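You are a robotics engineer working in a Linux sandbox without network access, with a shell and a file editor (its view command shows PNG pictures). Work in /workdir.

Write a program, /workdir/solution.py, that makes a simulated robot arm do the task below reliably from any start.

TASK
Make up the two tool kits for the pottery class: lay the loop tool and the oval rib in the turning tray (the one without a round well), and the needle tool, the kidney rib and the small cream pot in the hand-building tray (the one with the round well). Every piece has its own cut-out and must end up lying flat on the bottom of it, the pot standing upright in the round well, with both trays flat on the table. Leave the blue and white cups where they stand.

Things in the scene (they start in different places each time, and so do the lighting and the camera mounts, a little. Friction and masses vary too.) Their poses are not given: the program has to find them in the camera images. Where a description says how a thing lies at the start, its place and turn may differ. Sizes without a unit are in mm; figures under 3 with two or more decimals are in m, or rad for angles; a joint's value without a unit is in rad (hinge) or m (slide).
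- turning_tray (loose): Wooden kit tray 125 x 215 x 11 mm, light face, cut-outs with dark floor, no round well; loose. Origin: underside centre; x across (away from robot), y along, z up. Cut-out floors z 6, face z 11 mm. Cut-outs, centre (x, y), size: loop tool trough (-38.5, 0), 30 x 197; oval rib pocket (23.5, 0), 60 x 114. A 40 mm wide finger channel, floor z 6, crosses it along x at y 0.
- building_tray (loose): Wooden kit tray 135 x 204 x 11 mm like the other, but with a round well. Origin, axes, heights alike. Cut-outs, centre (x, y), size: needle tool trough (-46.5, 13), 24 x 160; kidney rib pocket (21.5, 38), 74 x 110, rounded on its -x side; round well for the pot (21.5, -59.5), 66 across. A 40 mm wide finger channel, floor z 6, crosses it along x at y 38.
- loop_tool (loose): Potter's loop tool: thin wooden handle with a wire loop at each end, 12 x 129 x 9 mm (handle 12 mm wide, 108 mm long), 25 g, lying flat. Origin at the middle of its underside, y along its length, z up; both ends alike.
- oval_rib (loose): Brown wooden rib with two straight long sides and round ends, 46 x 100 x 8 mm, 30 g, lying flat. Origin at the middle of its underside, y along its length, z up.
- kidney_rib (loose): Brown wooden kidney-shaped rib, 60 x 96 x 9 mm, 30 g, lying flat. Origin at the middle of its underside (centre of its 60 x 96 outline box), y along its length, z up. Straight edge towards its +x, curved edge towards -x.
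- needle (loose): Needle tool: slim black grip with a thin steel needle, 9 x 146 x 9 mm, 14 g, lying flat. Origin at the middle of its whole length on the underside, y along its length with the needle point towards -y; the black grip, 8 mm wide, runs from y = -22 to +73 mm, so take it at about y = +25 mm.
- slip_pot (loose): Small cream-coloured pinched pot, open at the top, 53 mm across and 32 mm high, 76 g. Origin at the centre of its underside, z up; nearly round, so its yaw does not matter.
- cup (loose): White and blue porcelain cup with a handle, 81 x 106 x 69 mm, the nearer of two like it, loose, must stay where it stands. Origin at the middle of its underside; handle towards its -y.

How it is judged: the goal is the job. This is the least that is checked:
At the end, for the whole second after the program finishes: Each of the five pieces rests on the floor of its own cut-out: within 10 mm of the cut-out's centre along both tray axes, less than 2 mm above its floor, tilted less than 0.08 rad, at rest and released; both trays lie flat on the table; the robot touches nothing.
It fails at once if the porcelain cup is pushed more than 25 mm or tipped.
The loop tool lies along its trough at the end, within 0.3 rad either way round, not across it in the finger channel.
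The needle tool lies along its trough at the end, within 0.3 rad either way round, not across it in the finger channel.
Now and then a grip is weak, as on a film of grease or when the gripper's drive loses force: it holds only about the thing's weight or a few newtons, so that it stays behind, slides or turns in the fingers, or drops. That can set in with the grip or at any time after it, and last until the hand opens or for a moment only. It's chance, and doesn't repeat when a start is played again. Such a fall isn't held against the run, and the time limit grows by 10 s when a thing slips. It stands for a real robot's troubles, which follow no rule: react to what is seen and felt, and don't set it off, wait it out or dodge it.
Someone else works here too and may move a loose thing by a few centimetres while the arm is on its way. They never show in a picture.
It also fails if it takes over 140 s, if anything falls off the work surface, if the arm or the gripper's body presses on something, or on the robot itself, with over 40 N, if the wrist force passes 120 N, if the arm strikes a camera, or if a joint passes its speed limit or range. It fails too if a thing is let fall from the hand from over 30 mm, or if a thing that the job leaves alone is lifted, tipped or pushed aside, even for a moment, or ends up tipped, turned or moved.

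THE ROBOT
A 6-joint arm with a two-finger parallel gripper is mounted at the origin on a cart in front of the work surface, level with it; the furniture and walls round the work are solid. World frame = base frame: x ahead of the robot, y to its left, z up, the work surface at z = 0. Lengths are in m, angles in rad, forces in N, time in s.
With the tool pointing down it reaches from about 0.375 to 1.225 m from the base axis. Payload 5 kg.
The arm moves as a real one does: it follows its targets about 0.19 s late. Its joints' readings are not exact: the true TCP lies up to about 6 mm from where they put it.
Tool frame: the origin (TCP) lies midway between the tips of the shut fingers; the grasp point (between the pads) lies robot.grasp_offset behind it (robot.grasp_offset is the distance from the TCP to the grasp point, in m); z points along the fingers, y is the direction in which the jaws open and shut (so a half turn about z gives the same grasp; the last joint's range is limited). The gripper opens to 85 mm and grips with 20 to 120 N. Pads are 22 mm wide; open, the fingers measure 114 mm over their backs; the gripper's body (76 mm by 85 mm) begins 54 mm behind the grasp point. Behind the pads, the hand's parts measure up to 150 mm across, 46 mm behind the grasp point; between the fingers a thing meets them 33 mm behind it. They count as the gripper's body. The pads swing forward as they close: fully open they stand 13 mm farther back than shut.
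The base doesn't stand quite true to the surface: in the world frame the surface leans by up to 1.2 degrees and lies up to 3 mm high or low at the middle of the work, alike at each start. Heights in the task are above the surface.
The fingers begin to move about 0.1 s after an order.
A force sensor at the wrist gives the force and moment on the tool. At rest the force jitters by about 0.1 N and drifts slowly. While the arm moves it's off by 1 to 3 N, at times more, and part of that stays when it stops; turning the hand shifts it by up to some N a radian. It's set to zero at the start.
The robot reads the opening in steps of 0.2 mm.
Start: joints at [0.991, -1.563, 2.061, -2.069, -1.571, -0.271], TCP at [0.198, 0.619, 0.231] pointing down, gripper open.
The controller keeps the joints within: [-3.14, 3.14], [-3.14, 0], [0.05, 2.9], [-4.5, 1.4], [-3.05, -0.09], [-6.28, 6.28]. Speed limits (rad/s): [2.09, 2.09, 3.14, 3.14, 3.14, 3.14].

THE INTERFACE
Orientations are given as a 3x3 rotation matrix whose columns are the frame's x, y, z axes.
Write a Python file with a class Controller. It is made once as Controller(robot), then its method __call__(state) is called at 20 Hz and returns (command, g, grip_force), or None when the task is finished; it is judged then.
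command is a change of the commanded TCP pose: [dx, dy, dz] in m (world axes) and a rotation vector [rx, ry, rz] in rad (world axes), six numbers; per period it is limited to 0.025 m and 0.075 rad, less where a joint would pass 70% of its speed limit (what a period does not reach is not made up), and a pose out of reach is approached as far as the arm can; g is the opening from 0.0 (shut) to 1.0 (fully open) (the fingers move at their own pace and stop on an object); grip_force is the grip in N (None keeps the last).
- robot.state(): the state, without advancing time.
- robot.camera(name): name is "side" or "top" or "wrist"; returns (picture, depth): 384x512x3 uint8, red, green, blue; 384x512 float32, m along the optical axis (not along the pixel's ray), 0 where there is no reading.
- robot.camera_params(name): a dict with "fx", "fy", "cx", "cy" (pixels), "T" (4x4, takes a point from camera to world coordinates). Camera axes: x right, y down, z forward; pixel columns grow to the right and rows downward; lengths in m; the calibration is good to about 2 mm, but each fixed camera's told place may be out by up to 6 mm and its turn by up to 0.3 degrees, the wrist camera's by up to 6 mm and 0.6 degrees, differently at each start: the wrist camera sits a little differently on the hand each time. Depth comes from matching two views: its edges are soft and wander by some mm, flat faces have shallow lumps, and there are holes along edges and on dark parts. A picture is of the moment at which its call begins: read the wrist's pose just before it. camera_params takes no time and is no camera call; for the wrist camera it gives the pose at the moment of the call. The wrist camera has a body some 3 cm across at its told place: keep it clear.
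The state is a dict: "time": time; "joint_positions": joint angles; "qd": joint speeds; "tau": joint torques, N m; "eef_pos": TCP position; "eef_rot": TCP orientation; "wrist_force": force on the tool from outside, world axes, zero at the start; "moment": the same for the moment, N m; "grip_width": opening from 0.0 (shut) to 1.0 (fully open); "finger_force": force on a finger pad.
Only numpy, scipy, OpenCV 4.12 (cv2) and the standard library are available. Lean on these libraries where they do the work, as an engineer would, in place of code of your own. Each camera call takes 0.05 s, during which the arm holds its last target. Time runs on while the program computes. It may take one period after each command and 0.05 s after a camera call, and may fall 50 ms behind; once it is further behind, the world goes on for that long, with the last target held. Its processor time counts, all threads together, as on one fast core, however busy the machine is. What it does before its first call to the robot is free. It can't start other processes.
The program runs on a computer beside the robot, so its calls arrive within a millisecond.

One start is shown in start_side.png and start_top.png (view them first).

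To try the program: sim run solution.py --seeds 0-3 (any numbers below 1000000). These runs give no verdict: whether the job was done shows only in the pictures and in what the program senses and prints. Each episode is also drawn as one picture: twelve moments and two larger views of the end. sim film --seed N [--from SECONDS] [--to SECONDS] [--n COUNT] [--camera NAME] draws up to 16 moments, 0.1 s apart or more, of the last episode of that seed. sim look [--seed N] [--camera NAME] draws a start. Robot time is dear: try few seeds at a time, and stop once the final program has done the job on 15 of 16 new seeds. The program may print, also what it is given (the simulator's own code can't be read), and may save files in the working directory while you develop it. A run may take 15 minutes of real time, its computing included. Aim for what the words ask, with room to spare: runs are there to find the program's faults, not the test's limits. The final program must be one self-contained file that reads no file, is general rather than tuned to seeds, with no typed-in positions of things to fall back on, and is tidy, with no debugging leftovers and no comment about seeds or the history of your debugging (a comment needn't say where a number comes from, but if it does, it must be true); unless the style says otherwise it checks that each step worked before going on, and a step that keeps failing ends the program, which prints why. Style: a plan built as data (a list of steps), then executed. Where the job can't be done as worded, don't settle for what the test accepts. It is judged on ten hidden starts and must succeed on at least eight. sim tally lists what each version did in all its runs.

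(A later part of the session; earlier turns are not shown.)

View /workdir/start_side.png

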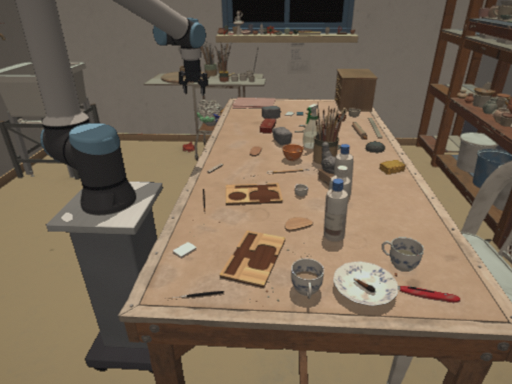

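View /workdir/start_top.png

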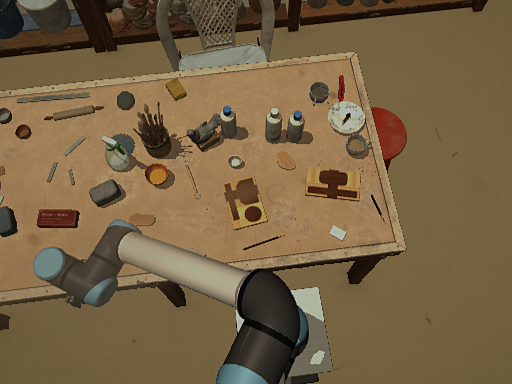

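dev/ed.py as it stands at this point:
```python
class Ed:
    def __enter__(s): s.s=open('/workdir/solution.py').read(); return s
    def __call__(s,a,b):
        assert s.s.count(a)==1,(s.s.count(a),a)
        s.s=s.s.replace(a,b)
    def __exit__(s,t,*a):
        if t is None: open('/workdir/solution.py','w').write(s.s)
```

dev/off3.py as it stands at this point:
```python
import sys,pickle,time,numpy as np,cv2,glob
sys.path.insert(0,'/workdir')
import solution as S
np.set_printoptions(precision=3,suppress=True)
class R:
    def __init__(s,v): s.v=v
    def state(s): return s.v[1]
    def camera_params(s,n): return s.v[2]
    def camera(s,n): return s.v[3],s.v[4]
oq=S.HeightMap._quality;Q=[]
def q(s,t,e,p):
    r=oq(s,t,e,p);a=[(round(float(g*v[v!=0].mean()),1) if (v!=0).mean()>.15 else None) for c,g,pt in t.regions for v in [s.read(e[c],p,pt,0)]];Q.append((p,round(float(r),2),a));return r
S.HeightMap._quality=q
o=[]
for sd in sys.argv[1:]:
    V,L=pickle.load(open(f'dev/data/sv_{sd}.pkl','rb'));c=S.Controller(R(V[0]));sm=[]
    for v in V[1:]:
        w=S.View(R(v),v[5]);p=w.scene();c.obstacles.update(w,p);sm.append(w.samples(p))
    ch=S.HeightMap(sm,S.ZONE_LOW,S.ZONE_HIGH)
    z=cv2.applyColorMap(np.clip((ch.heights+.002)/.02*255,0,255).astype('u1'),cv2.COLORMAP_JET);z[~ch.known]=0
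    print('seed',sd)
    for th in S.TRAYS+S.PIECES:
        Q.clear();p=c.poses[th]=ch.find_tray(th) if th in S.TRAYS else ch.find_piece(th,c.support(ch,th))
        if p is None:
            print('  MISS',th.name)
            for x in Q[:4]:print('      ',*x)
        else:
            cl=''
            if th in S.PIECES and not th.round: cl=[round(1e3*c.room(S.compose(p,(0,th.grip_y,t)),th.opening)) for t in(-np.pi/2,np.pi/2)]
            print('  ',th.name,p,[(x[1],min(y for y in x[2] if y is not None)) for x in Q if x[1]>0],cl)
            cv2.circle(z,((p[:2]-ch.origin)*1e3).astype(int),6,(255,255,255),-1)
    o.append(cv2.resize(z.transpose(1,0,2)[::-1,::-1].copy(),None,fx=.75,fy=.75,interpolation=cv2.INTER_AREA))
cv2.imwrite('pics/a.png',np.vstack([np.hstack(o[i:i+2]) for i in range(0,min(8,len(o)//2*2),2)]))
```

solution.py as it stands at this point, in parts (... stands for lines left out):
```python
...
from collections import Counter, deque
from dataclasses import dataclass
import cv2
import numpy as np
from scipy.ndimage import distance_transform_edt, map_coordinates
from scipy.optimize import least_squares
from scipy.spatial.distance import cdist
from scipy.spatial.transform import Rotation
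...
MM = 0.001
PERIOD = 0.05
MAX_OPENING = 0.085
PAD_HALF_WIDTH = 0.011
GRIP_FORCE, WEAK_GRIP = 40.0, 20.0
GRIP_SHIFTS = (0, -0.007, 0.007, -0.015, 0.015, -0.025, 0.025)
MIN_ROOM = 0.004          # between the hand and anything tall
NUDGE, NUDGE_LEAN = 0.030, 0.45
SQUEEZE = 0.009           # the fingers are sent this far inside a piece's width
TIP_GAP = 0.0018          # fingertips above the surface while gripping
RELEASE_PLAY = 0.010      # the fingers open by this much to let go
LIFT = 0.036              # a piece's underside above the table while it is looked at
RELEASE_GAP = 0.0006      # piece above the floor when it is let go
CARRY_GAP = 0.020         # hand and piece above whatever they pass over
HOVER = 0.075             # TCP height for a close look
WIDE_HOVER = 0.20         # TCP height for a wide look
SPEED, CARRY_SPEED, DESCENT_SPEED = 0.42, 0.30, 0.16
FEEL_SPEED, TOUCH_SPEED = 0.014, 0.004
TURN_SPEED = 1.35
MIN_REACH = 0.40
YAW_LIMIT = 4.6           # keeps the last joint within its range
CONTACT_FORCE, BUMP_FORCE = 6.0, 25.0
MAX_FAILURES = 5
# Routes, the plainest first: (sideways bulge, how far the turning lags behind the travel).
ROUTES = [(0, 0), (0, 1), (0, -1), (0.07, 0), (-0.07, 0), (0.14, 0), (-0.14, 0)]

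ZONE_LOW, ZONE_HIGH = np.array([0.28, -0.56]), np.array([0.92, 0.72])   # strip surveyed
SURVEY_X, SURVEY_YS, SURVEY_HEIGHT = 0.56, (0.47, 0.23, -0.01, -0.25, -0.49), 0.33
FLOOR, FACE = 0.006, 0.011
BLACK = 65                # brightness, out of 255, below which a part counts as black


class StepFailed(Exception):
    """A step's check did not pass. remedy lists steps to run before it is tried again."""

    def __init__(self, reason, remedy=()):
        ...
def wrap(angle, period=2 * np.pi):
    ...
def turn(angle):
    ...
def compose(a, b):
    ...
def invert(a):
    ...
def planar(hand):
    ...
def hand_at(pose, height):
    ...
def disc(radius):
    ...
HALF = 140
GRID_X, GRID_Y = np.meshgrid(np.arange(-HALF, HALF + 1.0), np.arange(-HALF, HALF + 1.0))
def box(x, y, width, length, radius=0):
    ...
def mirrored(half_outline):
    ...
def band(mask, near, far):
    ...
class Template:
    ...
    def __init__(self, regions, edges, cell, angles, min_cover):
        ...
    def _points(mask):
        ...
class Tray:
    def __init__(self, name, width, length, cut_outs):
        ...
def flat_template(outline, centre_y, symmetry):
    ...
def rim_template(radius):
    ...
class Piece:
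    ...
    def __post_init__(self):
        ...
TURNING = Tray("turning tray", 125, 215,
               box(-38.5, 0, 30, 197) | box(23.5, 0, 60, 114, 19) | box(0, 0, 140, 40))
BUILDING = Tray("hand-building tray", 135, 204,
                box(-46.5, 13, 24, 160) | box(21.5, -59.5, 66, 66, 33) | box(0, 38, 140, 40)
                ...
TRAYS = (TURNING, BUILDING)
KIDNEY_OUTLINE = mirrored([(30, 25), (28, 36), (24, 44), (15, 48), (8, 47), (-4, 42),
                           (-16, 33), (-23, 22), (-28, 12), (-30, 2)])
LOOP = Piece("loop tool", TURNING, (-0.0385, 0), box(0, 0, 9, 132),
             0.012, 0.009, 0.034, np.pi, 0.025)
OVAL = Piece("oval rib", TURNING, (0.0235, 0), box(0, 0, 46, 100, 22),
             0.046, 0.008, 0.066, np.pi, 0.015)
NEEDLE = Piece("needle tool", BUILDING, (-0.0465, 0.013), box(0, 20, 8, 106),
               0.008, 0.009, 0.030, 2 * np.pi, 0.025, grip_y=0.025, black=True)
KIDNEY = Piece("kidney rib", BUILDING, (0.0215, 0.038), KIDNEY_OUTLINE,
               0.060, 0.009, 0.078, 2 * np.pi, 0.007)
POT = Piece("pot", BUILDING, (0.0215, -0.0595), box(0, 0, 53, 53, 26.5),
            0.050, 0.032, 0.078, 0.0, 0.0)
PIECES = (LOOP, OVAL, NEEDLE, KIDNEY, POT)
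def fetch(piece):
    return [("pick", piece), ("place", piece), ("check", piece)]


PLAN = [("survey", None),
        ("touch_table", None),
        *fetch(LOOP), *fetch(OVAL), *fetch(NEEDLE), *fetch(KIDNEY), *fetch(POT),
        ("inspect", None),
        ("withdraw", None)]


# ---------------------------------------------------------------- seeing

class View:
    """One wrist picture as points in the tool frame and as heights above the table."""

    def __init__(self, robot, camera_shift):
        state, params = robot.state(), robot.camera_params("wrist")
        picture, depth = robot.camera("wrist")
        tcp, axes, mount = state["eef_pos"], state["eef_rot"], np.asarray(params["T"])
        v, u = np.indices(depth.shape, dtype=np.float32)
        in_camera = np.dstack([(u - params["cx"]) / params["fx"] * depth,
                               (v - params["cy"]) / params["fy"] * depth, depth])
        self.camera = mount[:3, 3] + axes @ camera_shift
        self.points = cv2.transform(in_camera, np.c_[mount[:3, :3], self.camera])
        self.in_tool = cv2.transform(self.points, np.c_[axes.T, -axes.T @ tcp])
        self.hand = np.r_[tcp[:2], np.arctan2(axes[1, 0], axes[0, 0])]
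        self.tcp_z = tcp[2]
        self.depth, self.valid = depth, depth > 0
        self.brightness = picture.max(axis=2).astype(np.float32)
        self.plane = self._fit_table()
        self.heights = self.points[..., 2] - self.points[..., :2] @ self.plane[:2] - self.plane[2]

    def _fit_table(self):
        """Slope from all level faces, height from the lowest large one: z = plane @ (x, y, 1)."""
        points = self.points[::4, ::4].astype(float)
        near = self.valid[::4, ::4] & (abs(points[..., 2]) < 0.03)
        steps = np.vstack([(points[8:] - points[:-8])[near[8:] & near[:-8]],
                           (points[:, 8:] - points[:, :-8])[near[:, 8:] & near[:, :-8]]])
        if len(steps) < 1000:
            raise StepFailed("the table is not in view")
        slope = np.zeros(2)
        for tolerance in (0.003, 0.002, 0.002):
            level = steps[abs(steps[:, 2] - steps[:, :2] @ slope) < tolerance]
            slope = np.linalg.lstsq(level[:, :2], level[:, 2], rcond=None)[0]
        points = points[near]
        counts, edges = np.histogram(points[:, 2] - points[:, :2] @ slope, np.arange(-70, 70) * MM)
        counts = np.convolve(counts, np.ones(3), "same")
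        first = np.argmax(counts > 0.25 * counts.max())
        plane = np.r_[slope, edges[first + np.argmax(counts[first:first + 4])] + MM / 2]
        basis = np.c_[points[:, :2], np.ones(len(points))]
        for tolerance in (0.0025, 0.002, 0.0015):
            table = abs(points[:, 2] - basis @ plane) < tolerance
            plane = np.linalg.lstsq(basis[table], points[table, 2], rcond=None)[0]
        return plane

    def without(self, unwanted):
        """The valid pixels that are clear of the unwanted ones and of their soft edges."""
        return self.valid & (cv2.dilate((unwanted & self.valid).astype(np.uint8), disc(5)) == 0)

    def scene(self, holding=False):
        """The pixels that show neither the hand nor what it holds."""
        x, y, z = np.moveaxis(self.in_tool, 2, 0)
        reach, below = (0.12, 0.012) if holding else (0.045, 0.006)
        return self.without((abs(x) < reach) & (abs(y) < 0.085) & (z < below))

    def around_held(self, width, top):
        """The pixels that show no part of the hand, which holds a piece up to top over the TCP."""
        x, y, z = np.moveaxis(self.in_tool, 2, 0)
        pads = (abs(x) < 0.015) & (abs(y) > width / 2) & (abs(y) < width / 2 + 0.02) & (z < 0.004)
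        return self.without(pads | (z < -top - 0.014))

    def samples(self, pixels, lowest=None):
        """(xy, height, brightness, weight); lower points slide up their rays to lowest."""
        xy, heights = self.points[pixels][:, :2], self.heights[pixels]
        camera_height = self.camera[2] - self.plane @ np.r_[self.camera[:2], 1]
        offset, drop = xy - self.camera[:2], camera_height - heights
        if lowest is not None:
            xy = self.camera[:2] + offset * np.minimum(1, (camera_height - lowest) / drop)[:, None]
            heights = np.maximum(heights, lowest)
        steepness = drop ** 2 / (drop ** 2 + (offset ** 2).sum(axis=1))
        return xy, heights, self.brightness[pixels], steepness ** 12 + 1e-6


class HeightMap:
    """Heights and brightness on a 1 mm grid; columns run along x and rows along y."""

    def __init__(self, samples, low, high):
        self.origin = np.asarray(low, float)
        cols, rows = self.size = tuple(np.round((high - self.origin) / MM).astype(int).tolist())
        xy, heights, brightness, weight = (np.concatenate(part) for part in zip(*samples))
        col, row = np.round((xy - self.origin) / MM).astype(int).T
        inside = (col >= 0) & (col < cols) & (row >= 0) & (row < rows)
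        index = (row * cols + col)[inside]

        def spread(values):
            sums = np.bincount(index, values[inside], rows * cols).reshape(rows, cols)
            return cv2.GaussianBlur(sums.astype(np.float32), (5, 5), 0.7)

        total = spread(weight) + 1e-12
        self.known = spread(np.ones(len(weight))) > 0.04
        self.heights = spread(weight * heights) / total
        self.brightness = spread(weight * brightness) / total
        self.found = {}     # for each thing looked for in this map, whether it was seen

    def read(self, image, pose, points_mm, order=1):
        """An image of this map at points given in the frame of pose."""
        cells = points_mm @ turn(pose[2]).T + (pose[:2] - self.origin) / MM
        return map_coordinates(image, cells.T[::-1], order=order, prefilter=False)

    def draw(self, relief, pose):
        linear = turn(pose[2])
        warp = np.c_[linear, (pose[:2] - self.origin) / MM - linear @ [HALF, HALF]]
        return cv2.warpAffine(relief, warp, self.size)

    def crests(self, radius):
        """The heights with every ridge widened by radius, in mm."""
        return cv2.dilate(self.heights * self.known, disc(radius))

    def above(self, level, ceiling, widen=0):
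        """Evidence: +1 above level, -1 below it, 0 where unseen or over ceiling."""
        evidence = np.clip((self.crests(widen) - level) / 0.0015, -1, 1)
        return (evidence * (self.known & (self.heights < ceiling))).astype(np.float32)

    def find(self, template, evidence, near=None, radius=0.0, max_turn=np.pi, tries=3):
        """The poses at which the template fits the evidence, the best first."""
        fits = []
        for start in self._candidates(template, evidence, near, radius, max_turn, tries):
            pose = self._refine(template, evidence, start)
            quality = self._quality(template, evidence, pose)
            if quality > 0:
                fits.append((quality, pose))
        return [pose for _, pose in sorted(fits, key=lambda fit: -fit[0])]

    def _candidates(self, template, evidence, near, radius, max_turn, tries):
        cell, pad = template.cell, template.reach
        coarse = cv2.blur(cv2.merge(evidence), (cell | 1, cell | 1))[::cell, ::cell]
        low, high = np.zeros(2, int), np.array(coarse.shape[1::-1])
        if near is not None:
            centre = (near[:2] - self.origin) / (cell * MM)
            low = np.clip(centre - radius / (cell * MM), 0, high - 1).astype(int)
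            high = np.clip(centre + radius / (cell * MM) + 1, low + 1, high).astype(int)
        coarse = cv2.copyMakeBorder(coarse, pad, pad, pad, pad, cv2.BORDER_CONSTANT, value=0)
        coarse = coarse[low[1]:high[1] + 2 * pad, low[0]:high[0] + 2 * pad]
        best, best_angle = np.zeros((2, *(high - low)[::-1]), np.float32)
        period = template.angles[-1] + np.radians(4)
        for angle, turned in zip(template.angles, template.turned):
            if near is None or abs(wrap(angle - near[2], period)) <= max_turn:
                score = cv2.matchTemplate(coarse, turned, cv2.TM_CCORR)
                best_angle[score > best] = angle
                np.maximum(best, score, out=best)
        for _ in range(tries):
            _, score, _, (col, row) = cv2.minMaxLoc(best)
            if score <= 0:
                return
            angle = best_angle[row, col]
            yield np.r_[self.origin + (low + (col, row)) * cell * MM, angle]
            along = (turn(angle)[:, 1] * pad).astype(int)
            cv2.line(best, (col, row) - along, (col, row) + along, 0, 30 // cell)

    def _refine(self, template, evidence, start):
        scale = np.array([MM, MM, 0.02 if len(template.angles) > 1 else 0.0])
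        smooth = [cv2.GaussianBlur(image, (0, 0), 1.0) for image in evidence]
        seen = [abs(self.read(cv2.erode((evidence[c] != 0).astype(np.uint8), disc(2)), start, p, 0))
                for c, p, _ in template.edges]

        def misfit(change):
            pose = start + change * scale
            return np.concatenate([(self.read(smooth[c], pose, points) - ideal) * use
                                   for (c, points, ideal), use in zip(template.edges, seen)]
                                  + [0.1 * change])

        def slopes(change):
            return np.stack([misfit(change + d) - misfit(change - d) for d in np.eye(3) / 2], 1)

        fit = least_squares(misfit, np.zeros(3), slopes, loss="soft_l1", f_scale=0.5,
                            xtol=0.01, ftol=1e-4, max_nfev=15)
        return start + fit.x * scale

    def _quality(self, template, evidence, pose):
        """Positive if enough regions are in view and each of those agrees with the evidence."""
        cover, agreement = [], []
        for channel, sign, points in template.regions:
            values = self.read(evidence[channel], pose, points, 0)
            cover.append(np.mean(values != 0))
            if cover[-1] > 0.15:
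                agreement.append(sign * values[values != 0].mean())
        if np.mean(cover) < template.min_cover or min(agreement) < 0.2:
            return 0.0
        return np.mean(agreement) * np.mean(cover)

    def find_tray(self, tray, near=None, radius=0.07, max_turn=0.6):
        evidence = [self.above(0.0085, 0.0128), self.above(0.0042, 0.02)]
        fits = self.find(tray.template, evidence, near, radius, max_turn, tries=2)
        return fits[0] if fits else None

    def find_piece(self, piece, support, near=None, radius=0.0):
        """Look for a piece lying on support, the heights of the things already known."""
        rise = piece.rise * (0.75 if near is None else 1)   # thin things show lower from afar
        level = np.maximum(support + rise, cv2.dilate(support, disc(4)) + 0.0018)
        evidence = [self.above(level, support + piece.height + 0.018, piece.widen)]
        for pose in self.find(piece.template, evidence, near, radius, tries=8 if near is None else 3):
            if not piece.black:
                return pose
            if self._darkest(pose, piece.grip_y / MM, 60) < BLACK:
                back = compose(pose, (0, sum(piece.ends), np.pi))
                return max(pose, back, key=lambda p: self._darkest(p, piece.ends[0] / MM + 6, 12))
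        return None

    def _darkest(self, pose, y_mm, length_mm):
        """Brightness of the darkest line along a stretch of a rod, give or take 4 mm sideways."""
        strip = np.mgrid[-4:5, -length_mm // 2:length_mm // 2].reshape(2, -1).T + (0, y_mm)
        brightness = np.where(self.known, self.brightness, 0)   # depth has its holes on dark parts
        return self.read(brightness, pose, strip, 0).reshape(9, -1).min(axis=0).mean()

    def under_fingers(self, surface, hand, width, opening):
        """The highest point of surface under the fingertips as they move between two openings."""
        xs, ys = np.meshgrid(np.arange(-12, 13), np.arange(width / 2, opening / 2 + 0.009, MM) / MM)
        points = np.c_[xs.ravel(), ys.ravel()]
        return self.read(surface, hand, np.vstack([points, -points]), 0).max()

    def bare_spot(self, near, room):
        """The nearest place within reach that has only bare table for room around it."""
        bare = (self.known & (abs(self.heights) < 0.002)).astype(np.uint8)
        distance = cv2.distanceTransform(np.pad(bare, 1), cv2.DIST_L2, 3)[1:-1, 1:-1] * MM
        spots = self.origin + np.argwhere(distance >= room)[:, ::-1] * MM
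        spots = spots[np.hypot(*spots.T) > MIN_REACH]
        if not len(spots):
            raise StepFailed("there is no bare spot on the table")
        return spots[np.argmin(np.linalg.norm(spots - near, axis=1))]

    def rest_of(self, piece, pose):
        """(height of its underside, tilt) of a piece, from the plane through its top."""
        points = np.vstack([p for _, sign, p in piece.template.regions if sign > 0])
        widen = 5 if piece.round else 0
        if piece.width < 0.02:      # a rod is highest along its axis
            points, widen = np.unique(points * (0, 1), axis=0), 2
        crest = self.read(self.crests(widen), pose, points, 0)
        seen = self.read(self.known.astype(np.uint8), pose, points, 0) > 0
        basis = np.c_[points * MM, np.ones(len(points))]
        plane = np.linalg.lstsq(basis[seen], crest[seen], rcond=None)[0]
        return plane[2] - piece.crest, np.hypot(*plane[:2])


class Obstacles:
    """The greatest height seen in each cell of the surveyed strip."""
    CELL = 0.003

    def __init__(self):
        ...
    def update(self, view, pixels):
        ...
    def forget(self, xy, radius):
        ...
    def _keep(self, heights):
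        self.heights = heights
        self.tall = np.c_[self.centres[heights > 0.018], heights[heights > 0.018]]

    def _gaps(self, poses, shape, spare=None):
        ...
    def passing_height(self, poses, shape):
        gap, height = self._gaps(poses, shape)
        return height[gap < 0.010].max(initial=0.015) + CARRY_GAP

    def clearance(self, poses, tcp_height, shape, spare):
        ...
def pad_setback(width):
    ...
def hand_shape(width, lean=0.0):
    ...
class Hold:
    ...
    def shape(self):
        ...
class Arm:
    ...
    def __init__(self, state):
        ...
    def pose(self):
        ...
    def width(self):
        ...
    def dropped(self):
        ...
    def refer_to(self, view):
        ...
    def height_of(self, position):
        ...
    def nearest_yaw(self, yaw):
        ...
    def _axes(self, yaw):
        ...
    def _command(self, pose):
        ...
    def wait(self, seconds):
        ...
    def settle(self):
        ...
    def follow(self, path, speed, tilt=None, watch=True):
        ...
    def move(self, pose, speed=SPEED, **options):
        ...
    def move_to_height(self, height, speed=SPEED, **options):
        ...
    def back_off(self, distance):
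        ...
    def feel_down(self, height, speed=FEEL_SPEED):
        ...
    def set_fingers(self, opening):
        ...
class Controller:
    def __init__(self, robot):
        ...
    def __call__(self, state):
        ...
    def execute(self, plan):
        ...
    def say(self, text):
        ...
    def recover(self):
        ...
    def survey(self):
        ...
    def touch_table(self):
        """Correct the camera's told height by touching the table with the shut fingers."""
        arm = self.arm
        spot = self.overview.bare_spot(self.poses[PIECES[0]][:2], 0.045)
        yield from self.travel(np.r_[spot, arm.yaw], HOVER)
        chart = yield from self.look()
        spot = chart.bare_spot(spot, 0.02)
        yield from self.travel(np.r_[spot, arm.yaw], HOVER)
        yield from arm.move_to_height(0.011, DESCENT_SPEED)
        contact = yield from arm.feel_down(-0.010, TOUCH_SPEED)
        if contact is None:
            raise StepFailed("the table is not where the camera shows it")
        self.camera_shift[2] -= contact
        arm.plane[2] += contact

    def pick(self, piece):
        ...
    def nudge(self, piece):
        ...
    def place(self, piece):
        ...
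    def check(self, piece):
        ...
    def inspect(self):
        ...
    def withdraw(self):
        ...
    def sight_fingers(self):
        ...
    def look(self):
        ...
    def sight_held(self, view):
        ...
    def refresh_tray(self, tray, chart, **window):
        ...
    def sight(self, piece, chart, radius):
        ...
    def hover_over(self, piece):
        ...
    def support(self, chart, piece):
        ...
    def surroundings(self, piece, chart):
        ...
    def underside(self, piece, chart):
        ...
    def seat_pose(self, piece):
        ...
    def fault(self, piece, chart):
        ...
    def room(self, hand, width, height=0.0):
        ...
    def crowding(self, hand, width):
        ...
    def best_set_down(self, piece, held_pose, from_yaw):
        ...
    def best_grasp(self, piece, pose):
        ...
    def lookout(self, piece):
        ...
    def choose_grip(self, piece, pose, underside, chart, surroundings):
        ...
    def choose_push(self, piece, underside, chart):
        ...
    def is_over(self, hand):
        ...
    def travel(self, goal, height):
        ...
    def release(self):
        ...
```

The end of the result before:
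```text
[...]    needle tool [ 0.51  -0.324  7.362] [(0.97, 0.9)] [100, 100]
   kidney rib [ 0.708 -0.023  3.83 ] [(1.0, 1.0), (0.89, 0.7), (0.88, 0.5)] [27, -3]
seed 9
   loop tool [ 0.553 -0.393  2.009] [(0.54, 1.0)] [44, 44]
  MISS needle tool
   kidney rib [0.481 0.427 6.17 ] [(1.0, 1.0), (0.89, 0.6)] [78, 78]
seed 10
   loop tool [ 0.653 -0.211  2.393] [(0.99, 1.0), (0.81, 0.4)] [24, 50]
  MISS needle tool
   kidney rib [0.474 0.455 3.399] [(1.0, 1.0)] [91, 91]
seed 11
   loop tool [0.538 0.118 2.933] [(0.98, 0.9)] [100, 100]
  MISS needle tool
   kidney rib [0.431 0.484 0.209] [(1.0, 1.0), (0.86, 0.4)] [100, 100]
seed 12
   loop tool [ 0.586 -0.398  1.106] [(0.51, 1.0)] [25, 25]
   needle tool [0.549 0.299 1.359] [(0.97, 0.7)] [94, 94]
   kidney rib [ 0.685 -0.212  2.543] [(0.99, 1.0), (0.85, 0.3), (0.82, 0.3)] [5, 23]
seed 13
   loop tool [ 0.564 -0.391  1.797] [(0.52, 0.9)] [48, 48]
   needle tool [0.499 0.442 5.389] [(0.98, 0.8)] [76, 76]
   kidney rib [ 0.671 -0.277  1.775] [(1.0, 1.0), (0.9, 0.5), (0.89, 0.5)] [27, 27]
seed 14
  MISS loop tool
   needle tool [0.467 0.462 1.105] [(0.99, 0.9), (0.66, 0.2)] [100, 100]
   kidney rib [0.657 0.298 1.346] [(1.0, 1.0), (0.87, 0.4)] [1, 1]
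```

```bash
cd /workdir; cat > dev/off4.py <<'E'
exec(open('dev/off3.py').read().split('o=[]')[0])
o=[];ob=[]
for sd in sys.argv[1:]:
    V,L=pickle.load(open(f'dev/data/sv_{sd}.pkl','rb'));c=S.Controller(R(V[0]));sm=[]
    for v in V[1:]:
        w=S.View(R(v),v[5]);p=w.scene();c.obstacles.update(w,p);sm.append(w.samples(p))
    ch=S.HeightMap(sm,S.ZONE_LOW,S.ZONE_HIGH)
    for t in S.TRAYS:c.poses[t]=ch.find_tray(t)
    S.BLACK=300;p=ch.find_piece(S.NEEDLE,c.support(ch,S.NEEDLE));print(sd,p,[ch._darkest(p,y,l) for y,l in((25,60),(-27,12),(67,12))])
    x,y=((p[:2]-ch.origin)*1e3).astype(int);o.append(cv2.resize(np.vstack([ch.brightness[y-80:y+80,x-80:x+80],np.clip(ch.heights[y-80:y+80,x-80:x+80]*25000,0,255)]).astype('u1'),None,fx=2,fy=2))
    ob.append(cv2.resize(cv2.applyColorMap(np.clip(c.obstacles.heights/.2*255,0,255).astype('u1'),cv2.COLORMAP_JET),(1600,800),interpolation=0)[::-1,::-1][:450])
cv2.imwrite('pics/a.png',np.vstack([cv2.cvtColor(np.hstack(o),cv2.COLOR_GRAY2BGR),ob[-1]]))
E
python3 dev/off4.py 1 9 11 2 14
```

View /workdir/pics/a.png

```text
1 [ 0.633 -0.346  4.409] [np.float32(74.14332), np.float32(167.92805), np.float32(76.83503)]
9 [ 0.63  -0.183  6.016] [np.float32(67.89961), np.float32(141.80487), np.float32(72.47814)]
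Traceback (most recent call last):
  File "/workdir/dev/off4.py", line 9, in <module>
    S.BLACK=300;p=ch.find_piece(S.NEEDLE,c.support(ch,S.NEEDLE));print(sd,p,[ch._darkest(p,y,l) for y,l in((25,60),(-27,12),(67,12))])
                                                                             ~~~~~~~~~~~^^^^^^^
  File "/workdir/solution.py", line 444, in _darkest
    return self.read(brightness, pose, strip, 0).reshape(9, -1).min(axis=0).mean()
           ~~~~~~~~~^^^^^^^^^^^^^^^^^^^^^^^^^^^^
  File "/workdir/solution.py", line 338, in read
    cells = points_mm @ turn(pose[2]).T + (pose[:2] - self.origin) / MM
                             ~~~~^^^
TypeError: 'NoneType' object is not subscriptable
```

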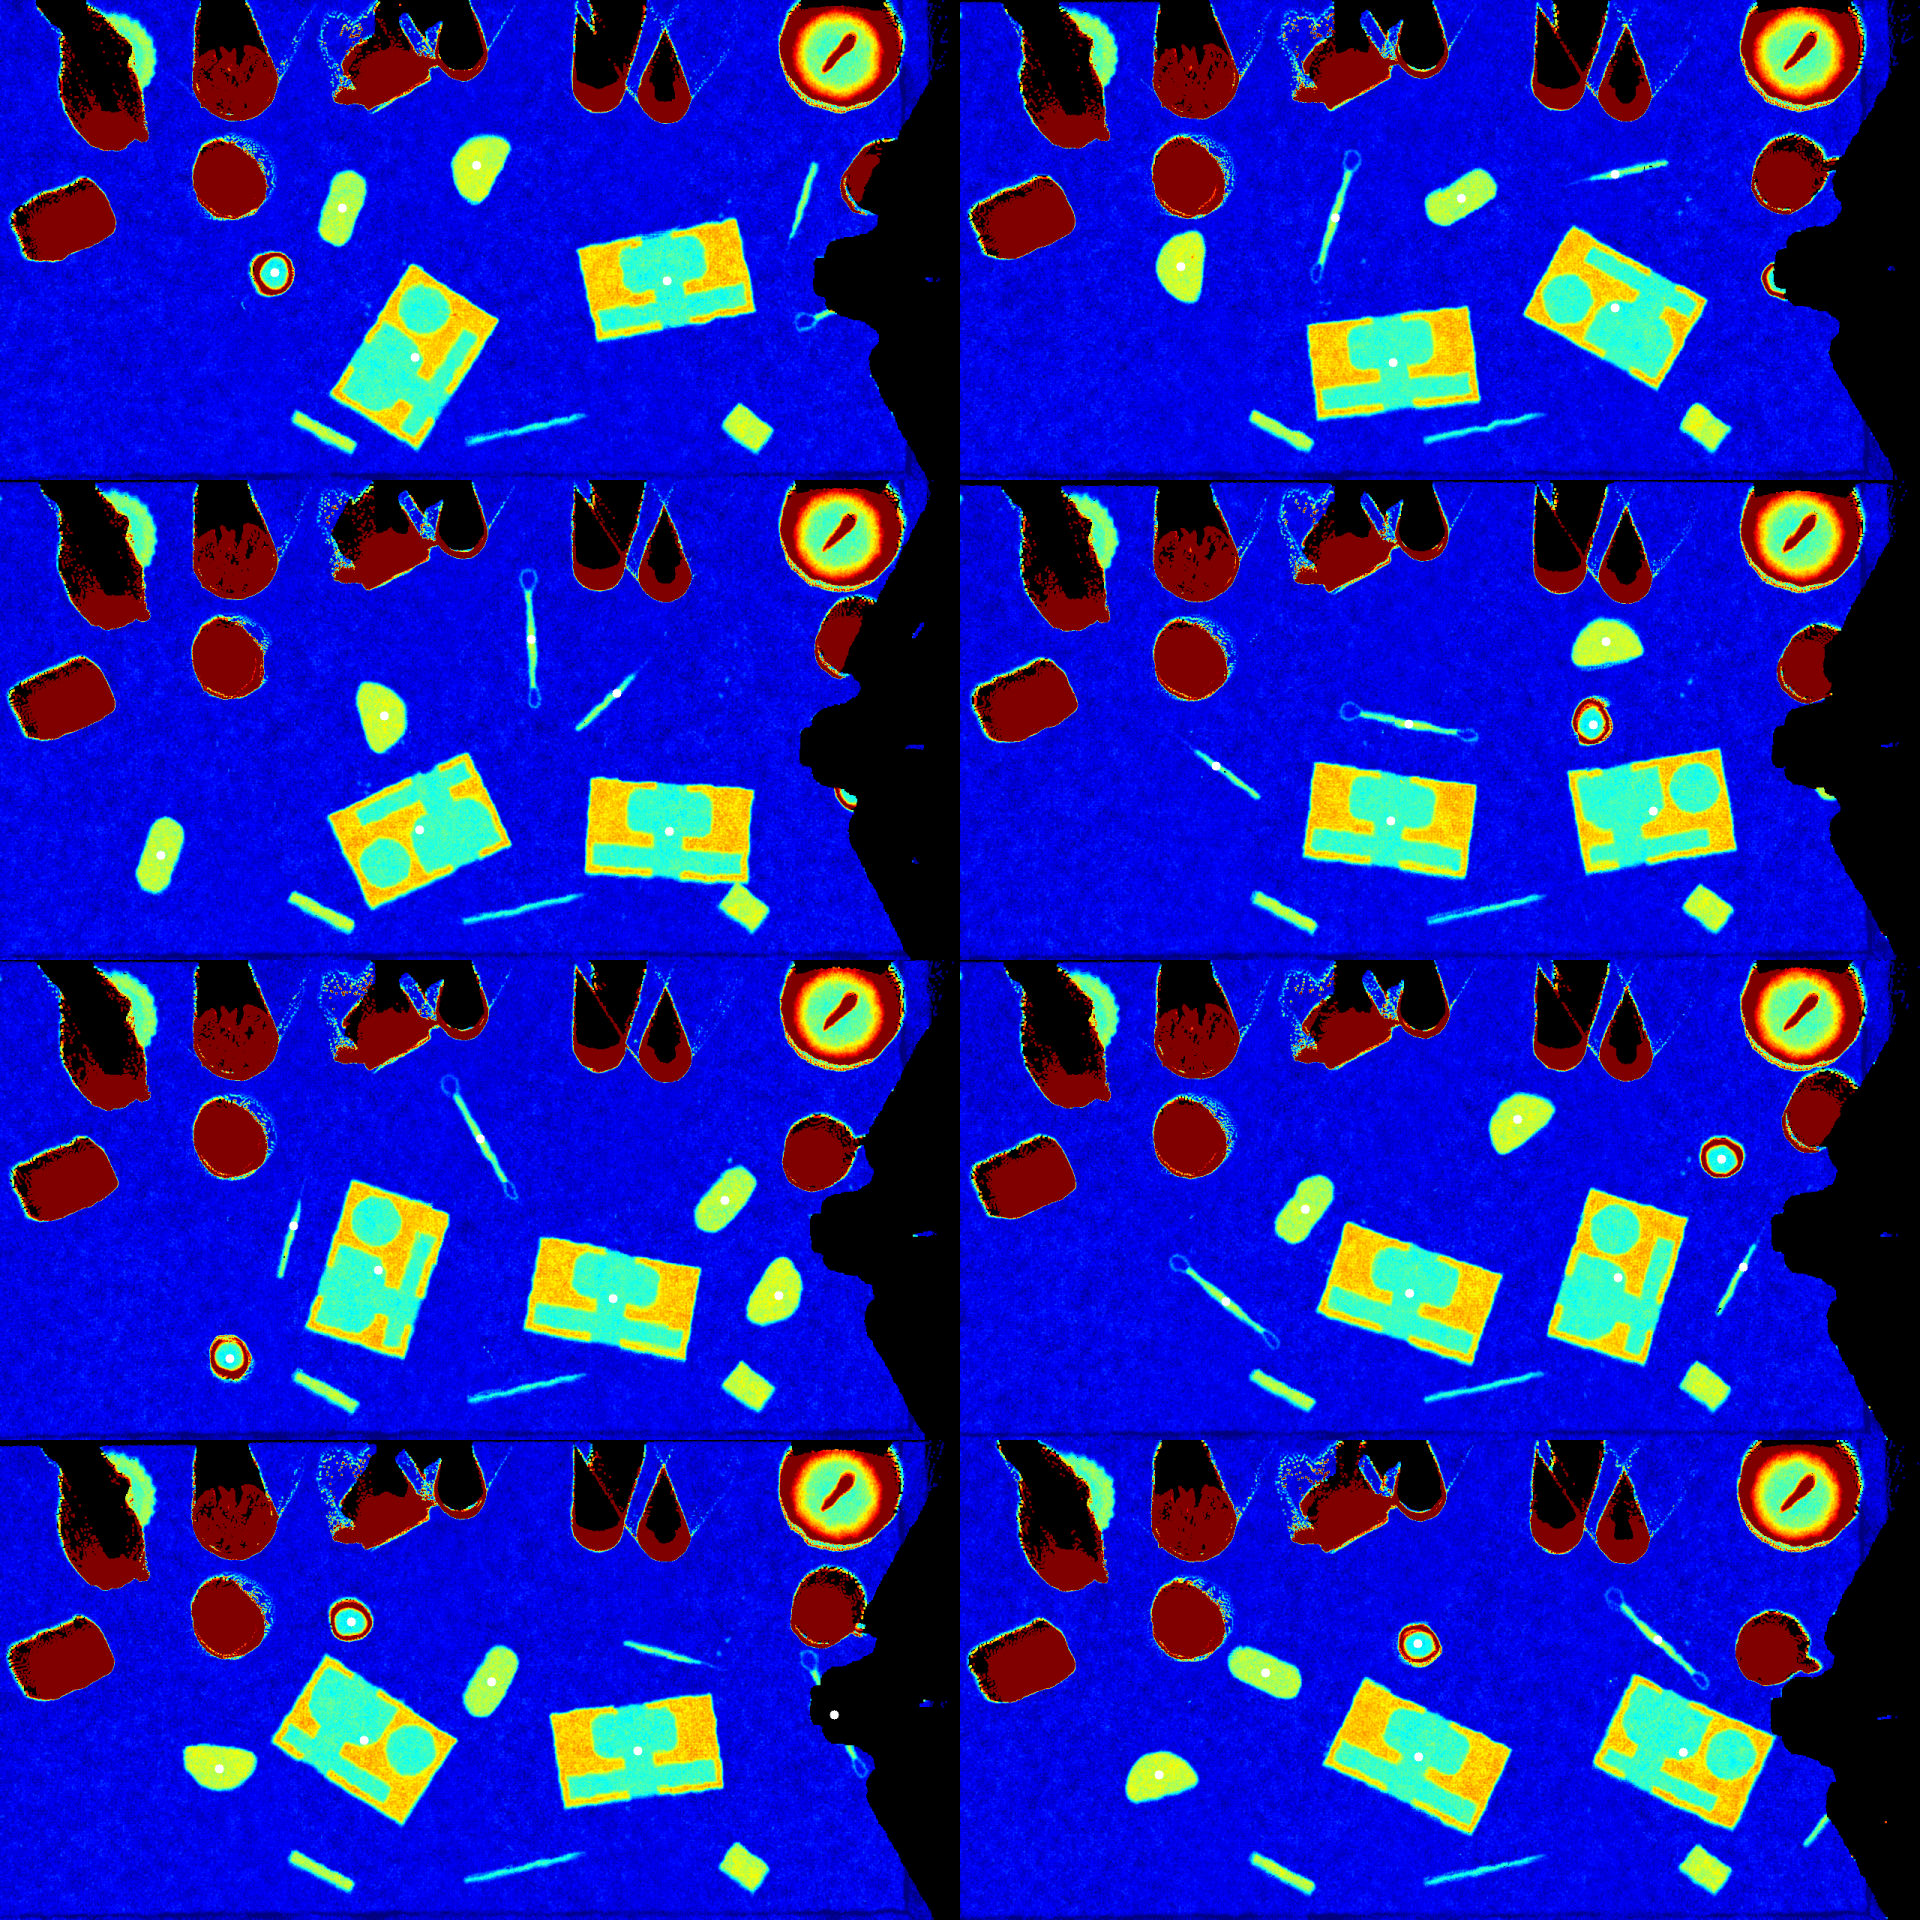

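```bash
cd /workdir; sed -i 's/^BLACK = 65  /BLACK = 105 /' solution.py; python3 dev/off4.py 1 9 6 2 14
```

View /workdir/pics/a.png

```text
1 [ 0.633 -0.346  4.409] [np.float32(74.14332), np.float32(167.92805), np.float32(76.83503)]
9 [ 0.63  -0.183  6.016] [np.float32(67.89961), np.float32(141.80487), np.float32(72.47814)]
6 [0.539 0.378 2.501] [np.float32(22.244581), np.float32(158.40355), np.float32(25.568624)]
2 [ 0.687 -0.153  3.365] [np.float32(22.869038), np.float32(128.24571), np.float32(25.390244)]
14 [0.467 0.462 1.105] [np.float32(59.439934), np.float32(127.05493), np.float32(66.89229)]
```

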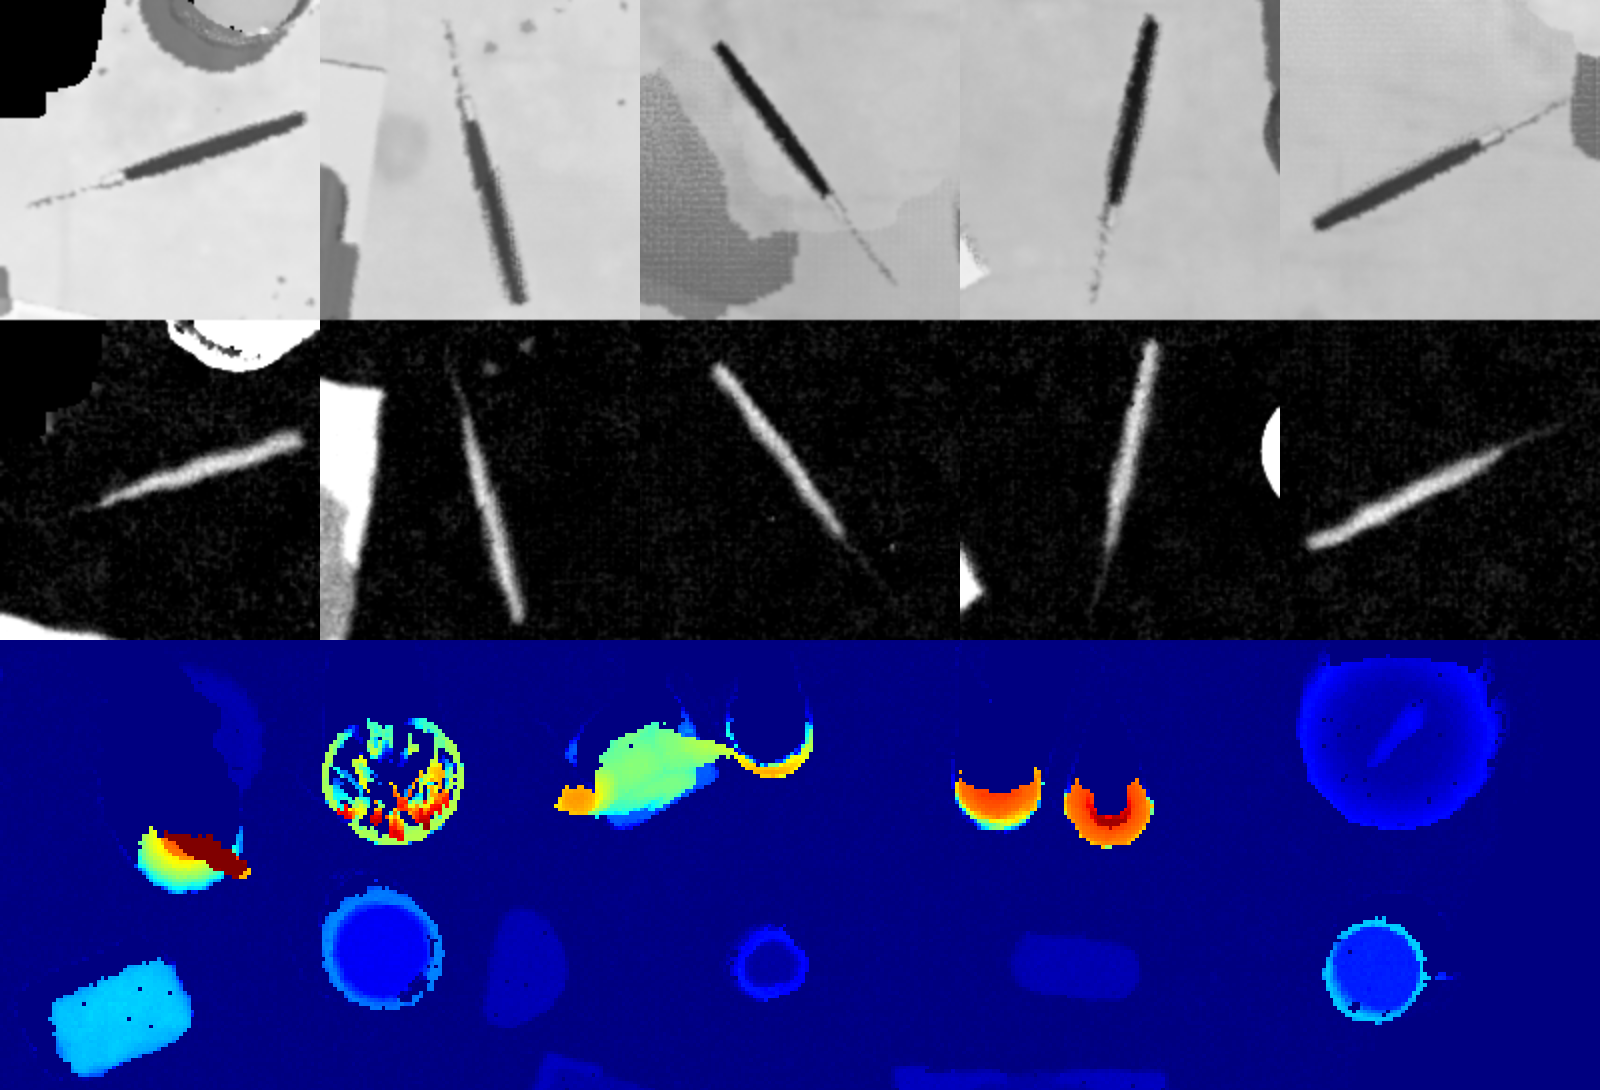

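```bash
cd /workdir/dev; python3 - <<'E'
from ed import Ed
with Ed() as r:
    s=r.s;a=s.index('            if self._darkest(pose');b=s.index('    def under_fingers')
    r.s=s[:a]+'''            if self._strip(pose, piece.grip_y / MM, 60, 4).min(axis=0).mean() < BLACK:
                back, end = compose(pose, (0, sum(piece.ends), np.pi)), piece.ends[0] / MM
                return max(pose, back, key=lambda p: self._strip(p, end + 5, 8, 1).mean()
                           / self._strip(p, end + 21, 10, 1).mean())
        return None

    def _strip(self, pose, y, length, half_width):
        """The brightness, as (across, along), on a stretch of a rod's axis; lengths in mm."""
        grid = np.mgrid[-half_width:half_width + 1, -length // 2:length // 2]
        brightness = np.maximum(self.brightness * self.known, 20)   # holes lie on dark parts
        return self.read(brightness, pose, grid.reshape(2, -1).T + (0, y), 0).reshape(grid.shape[1:])

'''+s[b:]
    r('''        self.tall = np.c_[self.centres[heights > 0.018], heights[heights > 0.018]]
''','''        self.tall = np.c_[self.centres[heights > 0.018], heights[heights > 0.018]]
        self.tall[self.tall[:, 2] > self.TOWERING, 2] += 0.08   # their tops may be out of view
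''')
    r('''    CELL = 0.003
''','''    CELL = 0.003
    TOWERING = 0.10
''')
    r('''        gap, height = self._gaps(poses, shape)
        return height[gap < 0.010].max(initial=0.015) + CARRY_GAP
''','''        """The lowest TCP height for a route. It may skirt tall things as closely as its ends do."""
        gap, height = self._gaps(poses, shape)
        ends = np.r_[:len(shape), -len(shape):0]
        tightest = gap[ends][height[ends] > self.TOWERING].min(initial=1.0)
        margin = np.where(height > self.TOWERING, np.clip(tightest - MM, 2 * MM, 0.012), 0.012)
        return height[gap < margin].max(initial=0.015) + CARRY_GAP
''')
    r('''        if contact is None:
            raise StepFailed("the table is not''','''        if contact is None:
            raise StepFailed("the table is not''')
E
cd ..; cat > dev/off5.py <<'E'
exec(open('dev/off3.py').read().split('o=[]')[0])
def rat(ch,p):
    b=S.compose(p,(0,sum(S.NEEDLE.ends),np.pi));e=S.NEEDLE.ends[0]*1e3
    return [round(float(ch._strip(q,e+5,8,1).mean()/ch._strip(q,e+21,10,1).mean()),2) for q in (p,b)]
for sd in (1,2,5,6,7,8,9,12,13,14):
    V,L=pickle.load(open(f'dev/data/sv_{sd}.pkl','rb'));c=S.Controller(R(V[0]));sm=[]
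    for v in V[1:]:
        w=S.View(R(v),v[5]);sm.append(w.samples(w.scene()))
    ch=S.HeightMap(sm,S.ZONE_LOW,S.ZONE_HIGH)
    for t in S.TRAYS:c.poses[t]=ch.find_tray(t)
    p=ch.find_piece(S.NEEDLE,c.support(ch,S.NEEDLE));print(sd,p,rat(ch,p))
N={t.name:t for t in S.TRAYS+S.PIECES}
for f in glob.glob('dev/data/run_*.pkl'):
  V,L=pickle.load(open(f,'rb'))
  for v in V:
    if ('needle' in v[0] or v[0]=='inspect') and not v[6]:
        c=S.Controller(R(v));c.poses={N[k]:x for k,x in v[7].items()};w=S.View(R(v),v[5]);ch=S.HeightMap([w.samples(w.scene())],w.hand[:2]-.2,w.hand[:2]+.2)
        if c.sight(S.NEEDLE,ch,.06):print(v[0],rat(ch,c.poses[S.NEEDLE]))
E
python3 dev/off5.py; mkdir -p dev/old; mv dev/data/run_* dev/old/; cat solution.py dev/tail.py > dev/dbg.py; sim run dev/dbg.py --seeds 1,2,6,14 | cut -c1-170 | grep -v 'inspect.*off\|printed'
```

```text
1 [ 0.633 -0.346  4.409] [2.88, 1.0]
2 [ 0.687 -0.153  3.365] [5.59, 1.31]
5 [ 0.636 -0.102  0.759] [3.82, 1.4]
6 [0.539 0.378 2.501] [6.82, 1.85]
7 [0.566 0.328 7.59 ] [7.79, 1.58]
8 [ 0.51  -0.324  7.362] [6.6, 2.21]
9 [ 0.63  -0.183  6.016] [2.51, 1.07]
12 [0.549 0.299 1.359] [6.05, 1.2]
13 [0.499 0.442 5.389] [3.45, 0.99]
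14 [0.467 0.462 1.105] [2.92, 1.46]
pick needle tool [6.44, 0.99]
check needle tool [5.89, 0.8]
inspect [7.28, 1.2]
seed 1: ran (76.4 s, 3.65 s of it while the program computed)
  peaks (forces smoothed over 0.04 s; joint_speed as a share of its limit): {'wrist_N': 38.14, 'joint_speed': 0.55}
       6.2 s  survey done shift [2.4936 3.6312 0.    ] {'turning tray': array([ 0.546 , -0.1692,  0.2102]), 'hand-building tray': array([0.4437, 0.1663, 1.0066]), 'loop t
                contact at 0.2, aim -10.0
      13.8 s  touch_table done shift [ 2.4936  3.6312 -0.2165] 
      14.9 s     grip loop tool at [ 0.5152 -0.4254  1.9113] tips 1.8 open 34 under 0.0 clear 51
      18.0 s     held loop tool moved [ 0.2 -0.3  0.6] w=10.0 F=41
      19.5 s     held loop tool moved [-0.6  0.2 -0.3] w=10.0 F=41
      22.1 s     check loop tool loop tool off [-0.3  1.  -0. ] rest [5.972 0.001]
      24.0 s     grip oval rib at [0.6416 0.2639 2.82  ] tips 1.8 open 66 under 0.0 clear 42
      26.9 s     held oval rib moved [ 0.6  0.1 -0.1] w=43.6 F=41
      29.1 s     held oval rib moved [ 0.3 -0.  -0.2] w=43.6 F=41
      31.6 s     check oval rib oval rib off [-0.7 -0.2  0.2] rest [5.984 0.002]
      33.4 s     grip needle tool at [ 0.6326 -0.3441  2.8332] tips 1.8 open 30 under 0.0 clear 11
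      36.7 s     held needle tool moved [-0.8  0.1  1.2] w=7.5 F=41
      40.0 s     held needle tool moved [ 9.3  0.3 -0.7] w=7.5 F=41
      40.8 s  place needle tool: the piece has turned or slid in the fingers
                contact at 7.5, aim 2.4
      46.7 s     grip needle tool at [0.3455 0.1153 0.2552] tips 7.8 open 15 under 5.7 clear 100
      49.8 s  pick needle tool: the piece has turned or slid in the fingers
                contact at 7.5, aim 2.7
      53.8 s     grip needle tool at [0.3457 0.1154 0.259 ] tips 7.8 open 15 under 5.6 clear 100
      57.0 s  pick needle tool: the piece has turned or slid in the fingers
                contact at 7.5, aim 2.8
      61.0 s     grip needle tool at [0.3453 0.1155 0.2621] tips 7.8 open 15 under 5.7 clear 100
      64.2 s  pick needle tool: the piece has turned or slid in the fingers
                contact at 7.5, aim 2.7
      68.2 s     grip needle tool at [0.3459 0.1159 0.2602] tips 7.8 open 15 under 5.8 clear 100
      71.4 s  pick needle tool: the piece has turned or slid in the fingers
                contact at 7.5, aim 2.6
      75.1 s  giving up: 'pick needle tool' keeps failing (the piece has turned or slid in the fingers)
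    /workdir/dev/data/run_161058.pkl
seed 2: ran (76.53 s, 4.62 s of it while the program computed)
  peaks (forces smoothed over 0.04 s; joint_speed as a share of its limit): {'wrist_N': 11.85, 'joint_speed': 0.49}; upsets: ['loop_tool was moved 19 mm at 10.2 s']
       6.2 s  survey done shift [ 4.683 -1.204  0.   ] {'turning tray': array([0.4359, 0.1423, 0.1144]), 'hand-building tray': array([ 0.5098, -0.1538,  2.6416]), 'loop t
                contact at 1.9, aim -10.0
      14.3 s  touch_table done shift [ 4.683  -1.204  -1.9457] 
      16.8 s     grip loop tool at [0.6441 0.2112 2.838 ] tips 1.8 open 34 under 0.0 clear 100
      19.9 s     held loop tool moved [-0.1  0.2 -0.3] w=10.0 F=41
      21.5 s     held loop tool moved [ 0.3 -0.4  0.4] w=10.0 F=41
      24.1 s     check loop tool loop tool off [ 0.   1.1 -0.3] rest [6.099 0.   ]
      25.6 s     grip oval rib at [0.6537 0.0516 2.0917] tips 1.8 open 66 under 0.0 clear 100
      28.1 s  pick oval rib: the piece slipped out of the fingers
      28.9 s     grip oval rib at [0.6574 0.0511 2.1002] tips 1.8 open 66 under 0.0 clear 100
      31.7 s     held oval rib moved [ 0.4 -0.1  0. ] w=43.8 F=41
      33.2 s     held oval rib moved [ 0.1 -0.  -0.1] w=43.8 F=41
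      35.7 s     check oval rib oval rib off [-0.3  0.6  0.1] rest [5.979 0.002]
      37.4 s     grip needle tool at [ 0.6892 -0.1692  1.8056] tips 1.8 open 30 under 0.0 clear 4
      40.7 s     held needle tool moved [-0.2 -0.2 -0.9] w=7.3 F=41
      42.8 s     held needle tool moved [-0.9  0.3  0.7] w=7.3 F=41
      45.3 s     check needle tool needle tool off [-0.5 -1.2 -0.9] rest [5.648 0.007]
      47.7 s     grip kidney rib at [ 0.5603  0.4264 -0.0907] tips 1.8 open 78 under 0.0 clear 51
      50.6 s     held kidney rib moved [-0.9  0.6  0.7] w=57.2 F=43
      54.0 s     held kidney rib moved [-0.4  0.1 -0.1] w=57.2 F=43
      56.6 s     check kidney rib kidney rib off [-0.9  1.  -1.1] rest [6.447 0.002]
      59.2 s     grip pot at [ 0.5473 -0.3757 -2.6013] tips 9.8 open 78 under 0.0 clear 37
      62.5 s  pick pot: the piece slipped out of the fingers
      63.1 s     grip pot at [ 0.5519 -0.3714 -2.6013] tips 9.8 open 78 under 0.0 clear 33
      66.8 s     held pot moved [2.  0.6 0. ] w=47.9 F=41
      68.8 s     held pot moved [ 0.1 -0.   0. ] w=47.9 F=41
      71.3 s     check pot pot off [-1.2 -0.8  0. ] rest [5.332 0.028]
      75.2 s  both kits are made up
    /workdir/dev/data/run_161377.pkl
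seed 6: ran (49.47 s, 3.52 s of it while the program computed)
  peaks (forces smoothed over 0.04 s; joint_speed as a share of its limit): {'wrist_N': 17.23, 'joint_speed': 0.49}
       6.2 s  survey done shift [ 0.2057 -2.395   0.    ] {'turning tray': array([0.4657, 0.1464, 6.1432]), 'hand-building tray': array([ 0.4781, -0.2043,  0.1741]), 'loo
                contact at -3.8, aim -10.0
      15.6 s  touch_table done shift [ 0.2057 -2.395   3.7516] 
      16.6 s     grip loop tool at [0.5944 0.1235 1.398 ] tips 1.8 open 34 under 0.0 clear 100
      19.8 s     held loop tool moved [4.  0.1 0.3] w=10.0 F=41
      21.0 s     held loop tool moved [-5.2  0.6 -0.9] w=10.0 F=41
      23.6 s     check loop tool loop tool off [0.6 0.1 0.3] rest [6.054 0.   ]
      25.8 s     grip oval rib at [ 0.5393 -0.4366  0.0611] tips 1.8 open 66 under 0.0 clear 37
      28.6 s     held oval rib moved [-0.3  0.3  0.1] w=43.6 F=41
      32.2 s     held oval rib moved [-0.1  0.  -0.2] w=43.6 F=41
      34.8 s     check oval rib oval rib off [-0.5  0.9  0.5] rest [5.973 0.002]
      36.2 s     grip needle tool at [0.5239 0.3629 0.946 ] tips 1.8 open 30 under 0.0 clear 75
      39.3 s     held needle tool moved [-1.2  0.3 -1.7] w=7.5 F=41
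      41.9 s     held needle tool moved [ 0.3 -0.5  0.4] w=7.5 F=41
      44.5 s     check needle tool needle tool off [ 0.5 -0.9  1.2] rest [5.541 0.008]
      46.0 s  pick kidney rib: there is no room for the hand
      46.7 s  nudge kidney rib: there is no way to push the piece clear
      47.1 s  pick kidney rib: there is no room for the hand
      47.6 s  nudge kidney rib: there is no way to push the piece clear
      47.9 s  pick kidney rib: there is no room for the hand
      48.2 s  giving up: 'pick kidney rib' keeps failing (there is no room for the hand)
    /workdir/dev/data/run_160770.pkl
seed 14: ran (65.53 s, 4.48 s of it while the program computed)
  peaks (forces smoothed over 0.04 s; joint_speed as a share of its limit): {'wrist_N': 20.12, 'joint_speed': 0.43}
       6.2 s  survey done shift [ 2.7088 -1.6334  0.    ] {'turning tray': array([ 0.5133, -0.104 , -0.014 ]), 'hand-building tray': array([0.4925, 0.2088, 5.919 ]), 'loo
                contact at -0.2, aim -10.0
      14.1 s  touch_table done shift [ 2.7088 -1.6334  0.2037] 
      15.5 s     grip loop tool at [ 0.5502 -0.3864  2.2188] tips 1.8 open 34 under 0.0 clear 7
      18.6 s     held loop tool moved [-0.5  0.4 -0.7] w=10.0 F=41
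      20.3 s     held loop tool moved [ 0.1 -0.1  0.1] w=10.0 F=41
      22.9 s     check loop tool loop tool off [0.1 1.2 0.7] rest [5.956 0.001]
      24.2 s     grip oval rib at [ 0.6608 -0.1405  1.4705] tips 1.8 open 66 under 0.0 clear 27
      27.1 s     held oval rib moved [-0.2 -0.1 -0. ] w=43.8 F=41
      28.2 s     held oval rib moved [-0.1 -0.  -0.4] w=43.8 F=41
      30.7 s     check oval rib oval rib off [-0.7  0.5  0. ] rest [5.986 0.001]
      32.9 s     grip needle tool at [0.4448 0.4737 2.6764] tips 1.8 open 30 under 0.0 clear 100
      36.1 s     held needle tool moved [-0.5  0.3 -0.2] w=7.5 F=41
      37.9 s     held needle tool moved [-0.5 -0.2  0.1] w=7.5 F=41
      40.5 s     check needle tool needle tool off [0.3 1.1 0.1] rest [5.555 0.014]
      42.4 s     grip kidney rib at [ 0.655   0.2983 -0.2024] tips 1.8 open 67 under 0.0 clear 6
      45.5 s     held kidney rib moved [-1.2 -0.8 -0.1] w=57.2 F=43
      47.5 s     held kidney rib moved [-0.4  0.2 -0.1] w=57.2 F=43
      50.1 s     check kidney rib kidney rib off [-0.  -1.2  0.3] rest [6.456 0.   ]
      51.5 s     grip pot at [ 0.6634  0.1048 -1.922 ] tips 9.8 open 78 under 0.0 clear 95
      55.2 s     held pot moved [ 3.4 -0.1  0. ] w=50.2 F=42
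      58.0 s     held pot moved [ 0.1 -0.3  0. ] w=50.2 F=42
      60.4 s     check pot pot off [ 1.  -3.5  0. ] rest [5.684 0.06 ]
      64.2 s  both kits are made up
    /workdir/dev/data/run_160975.pkl
seed 1 drawn, picture: /workdir/pics/film_23_1.png
seed 2 drawn, picture: /workdir/pics/film_23_2.png
seed 6 drawn, picture: /workdir/pics/film_23_6.png
seed 14 drawn, picture: /workdir/pics/film_23_14.png
4 run
```

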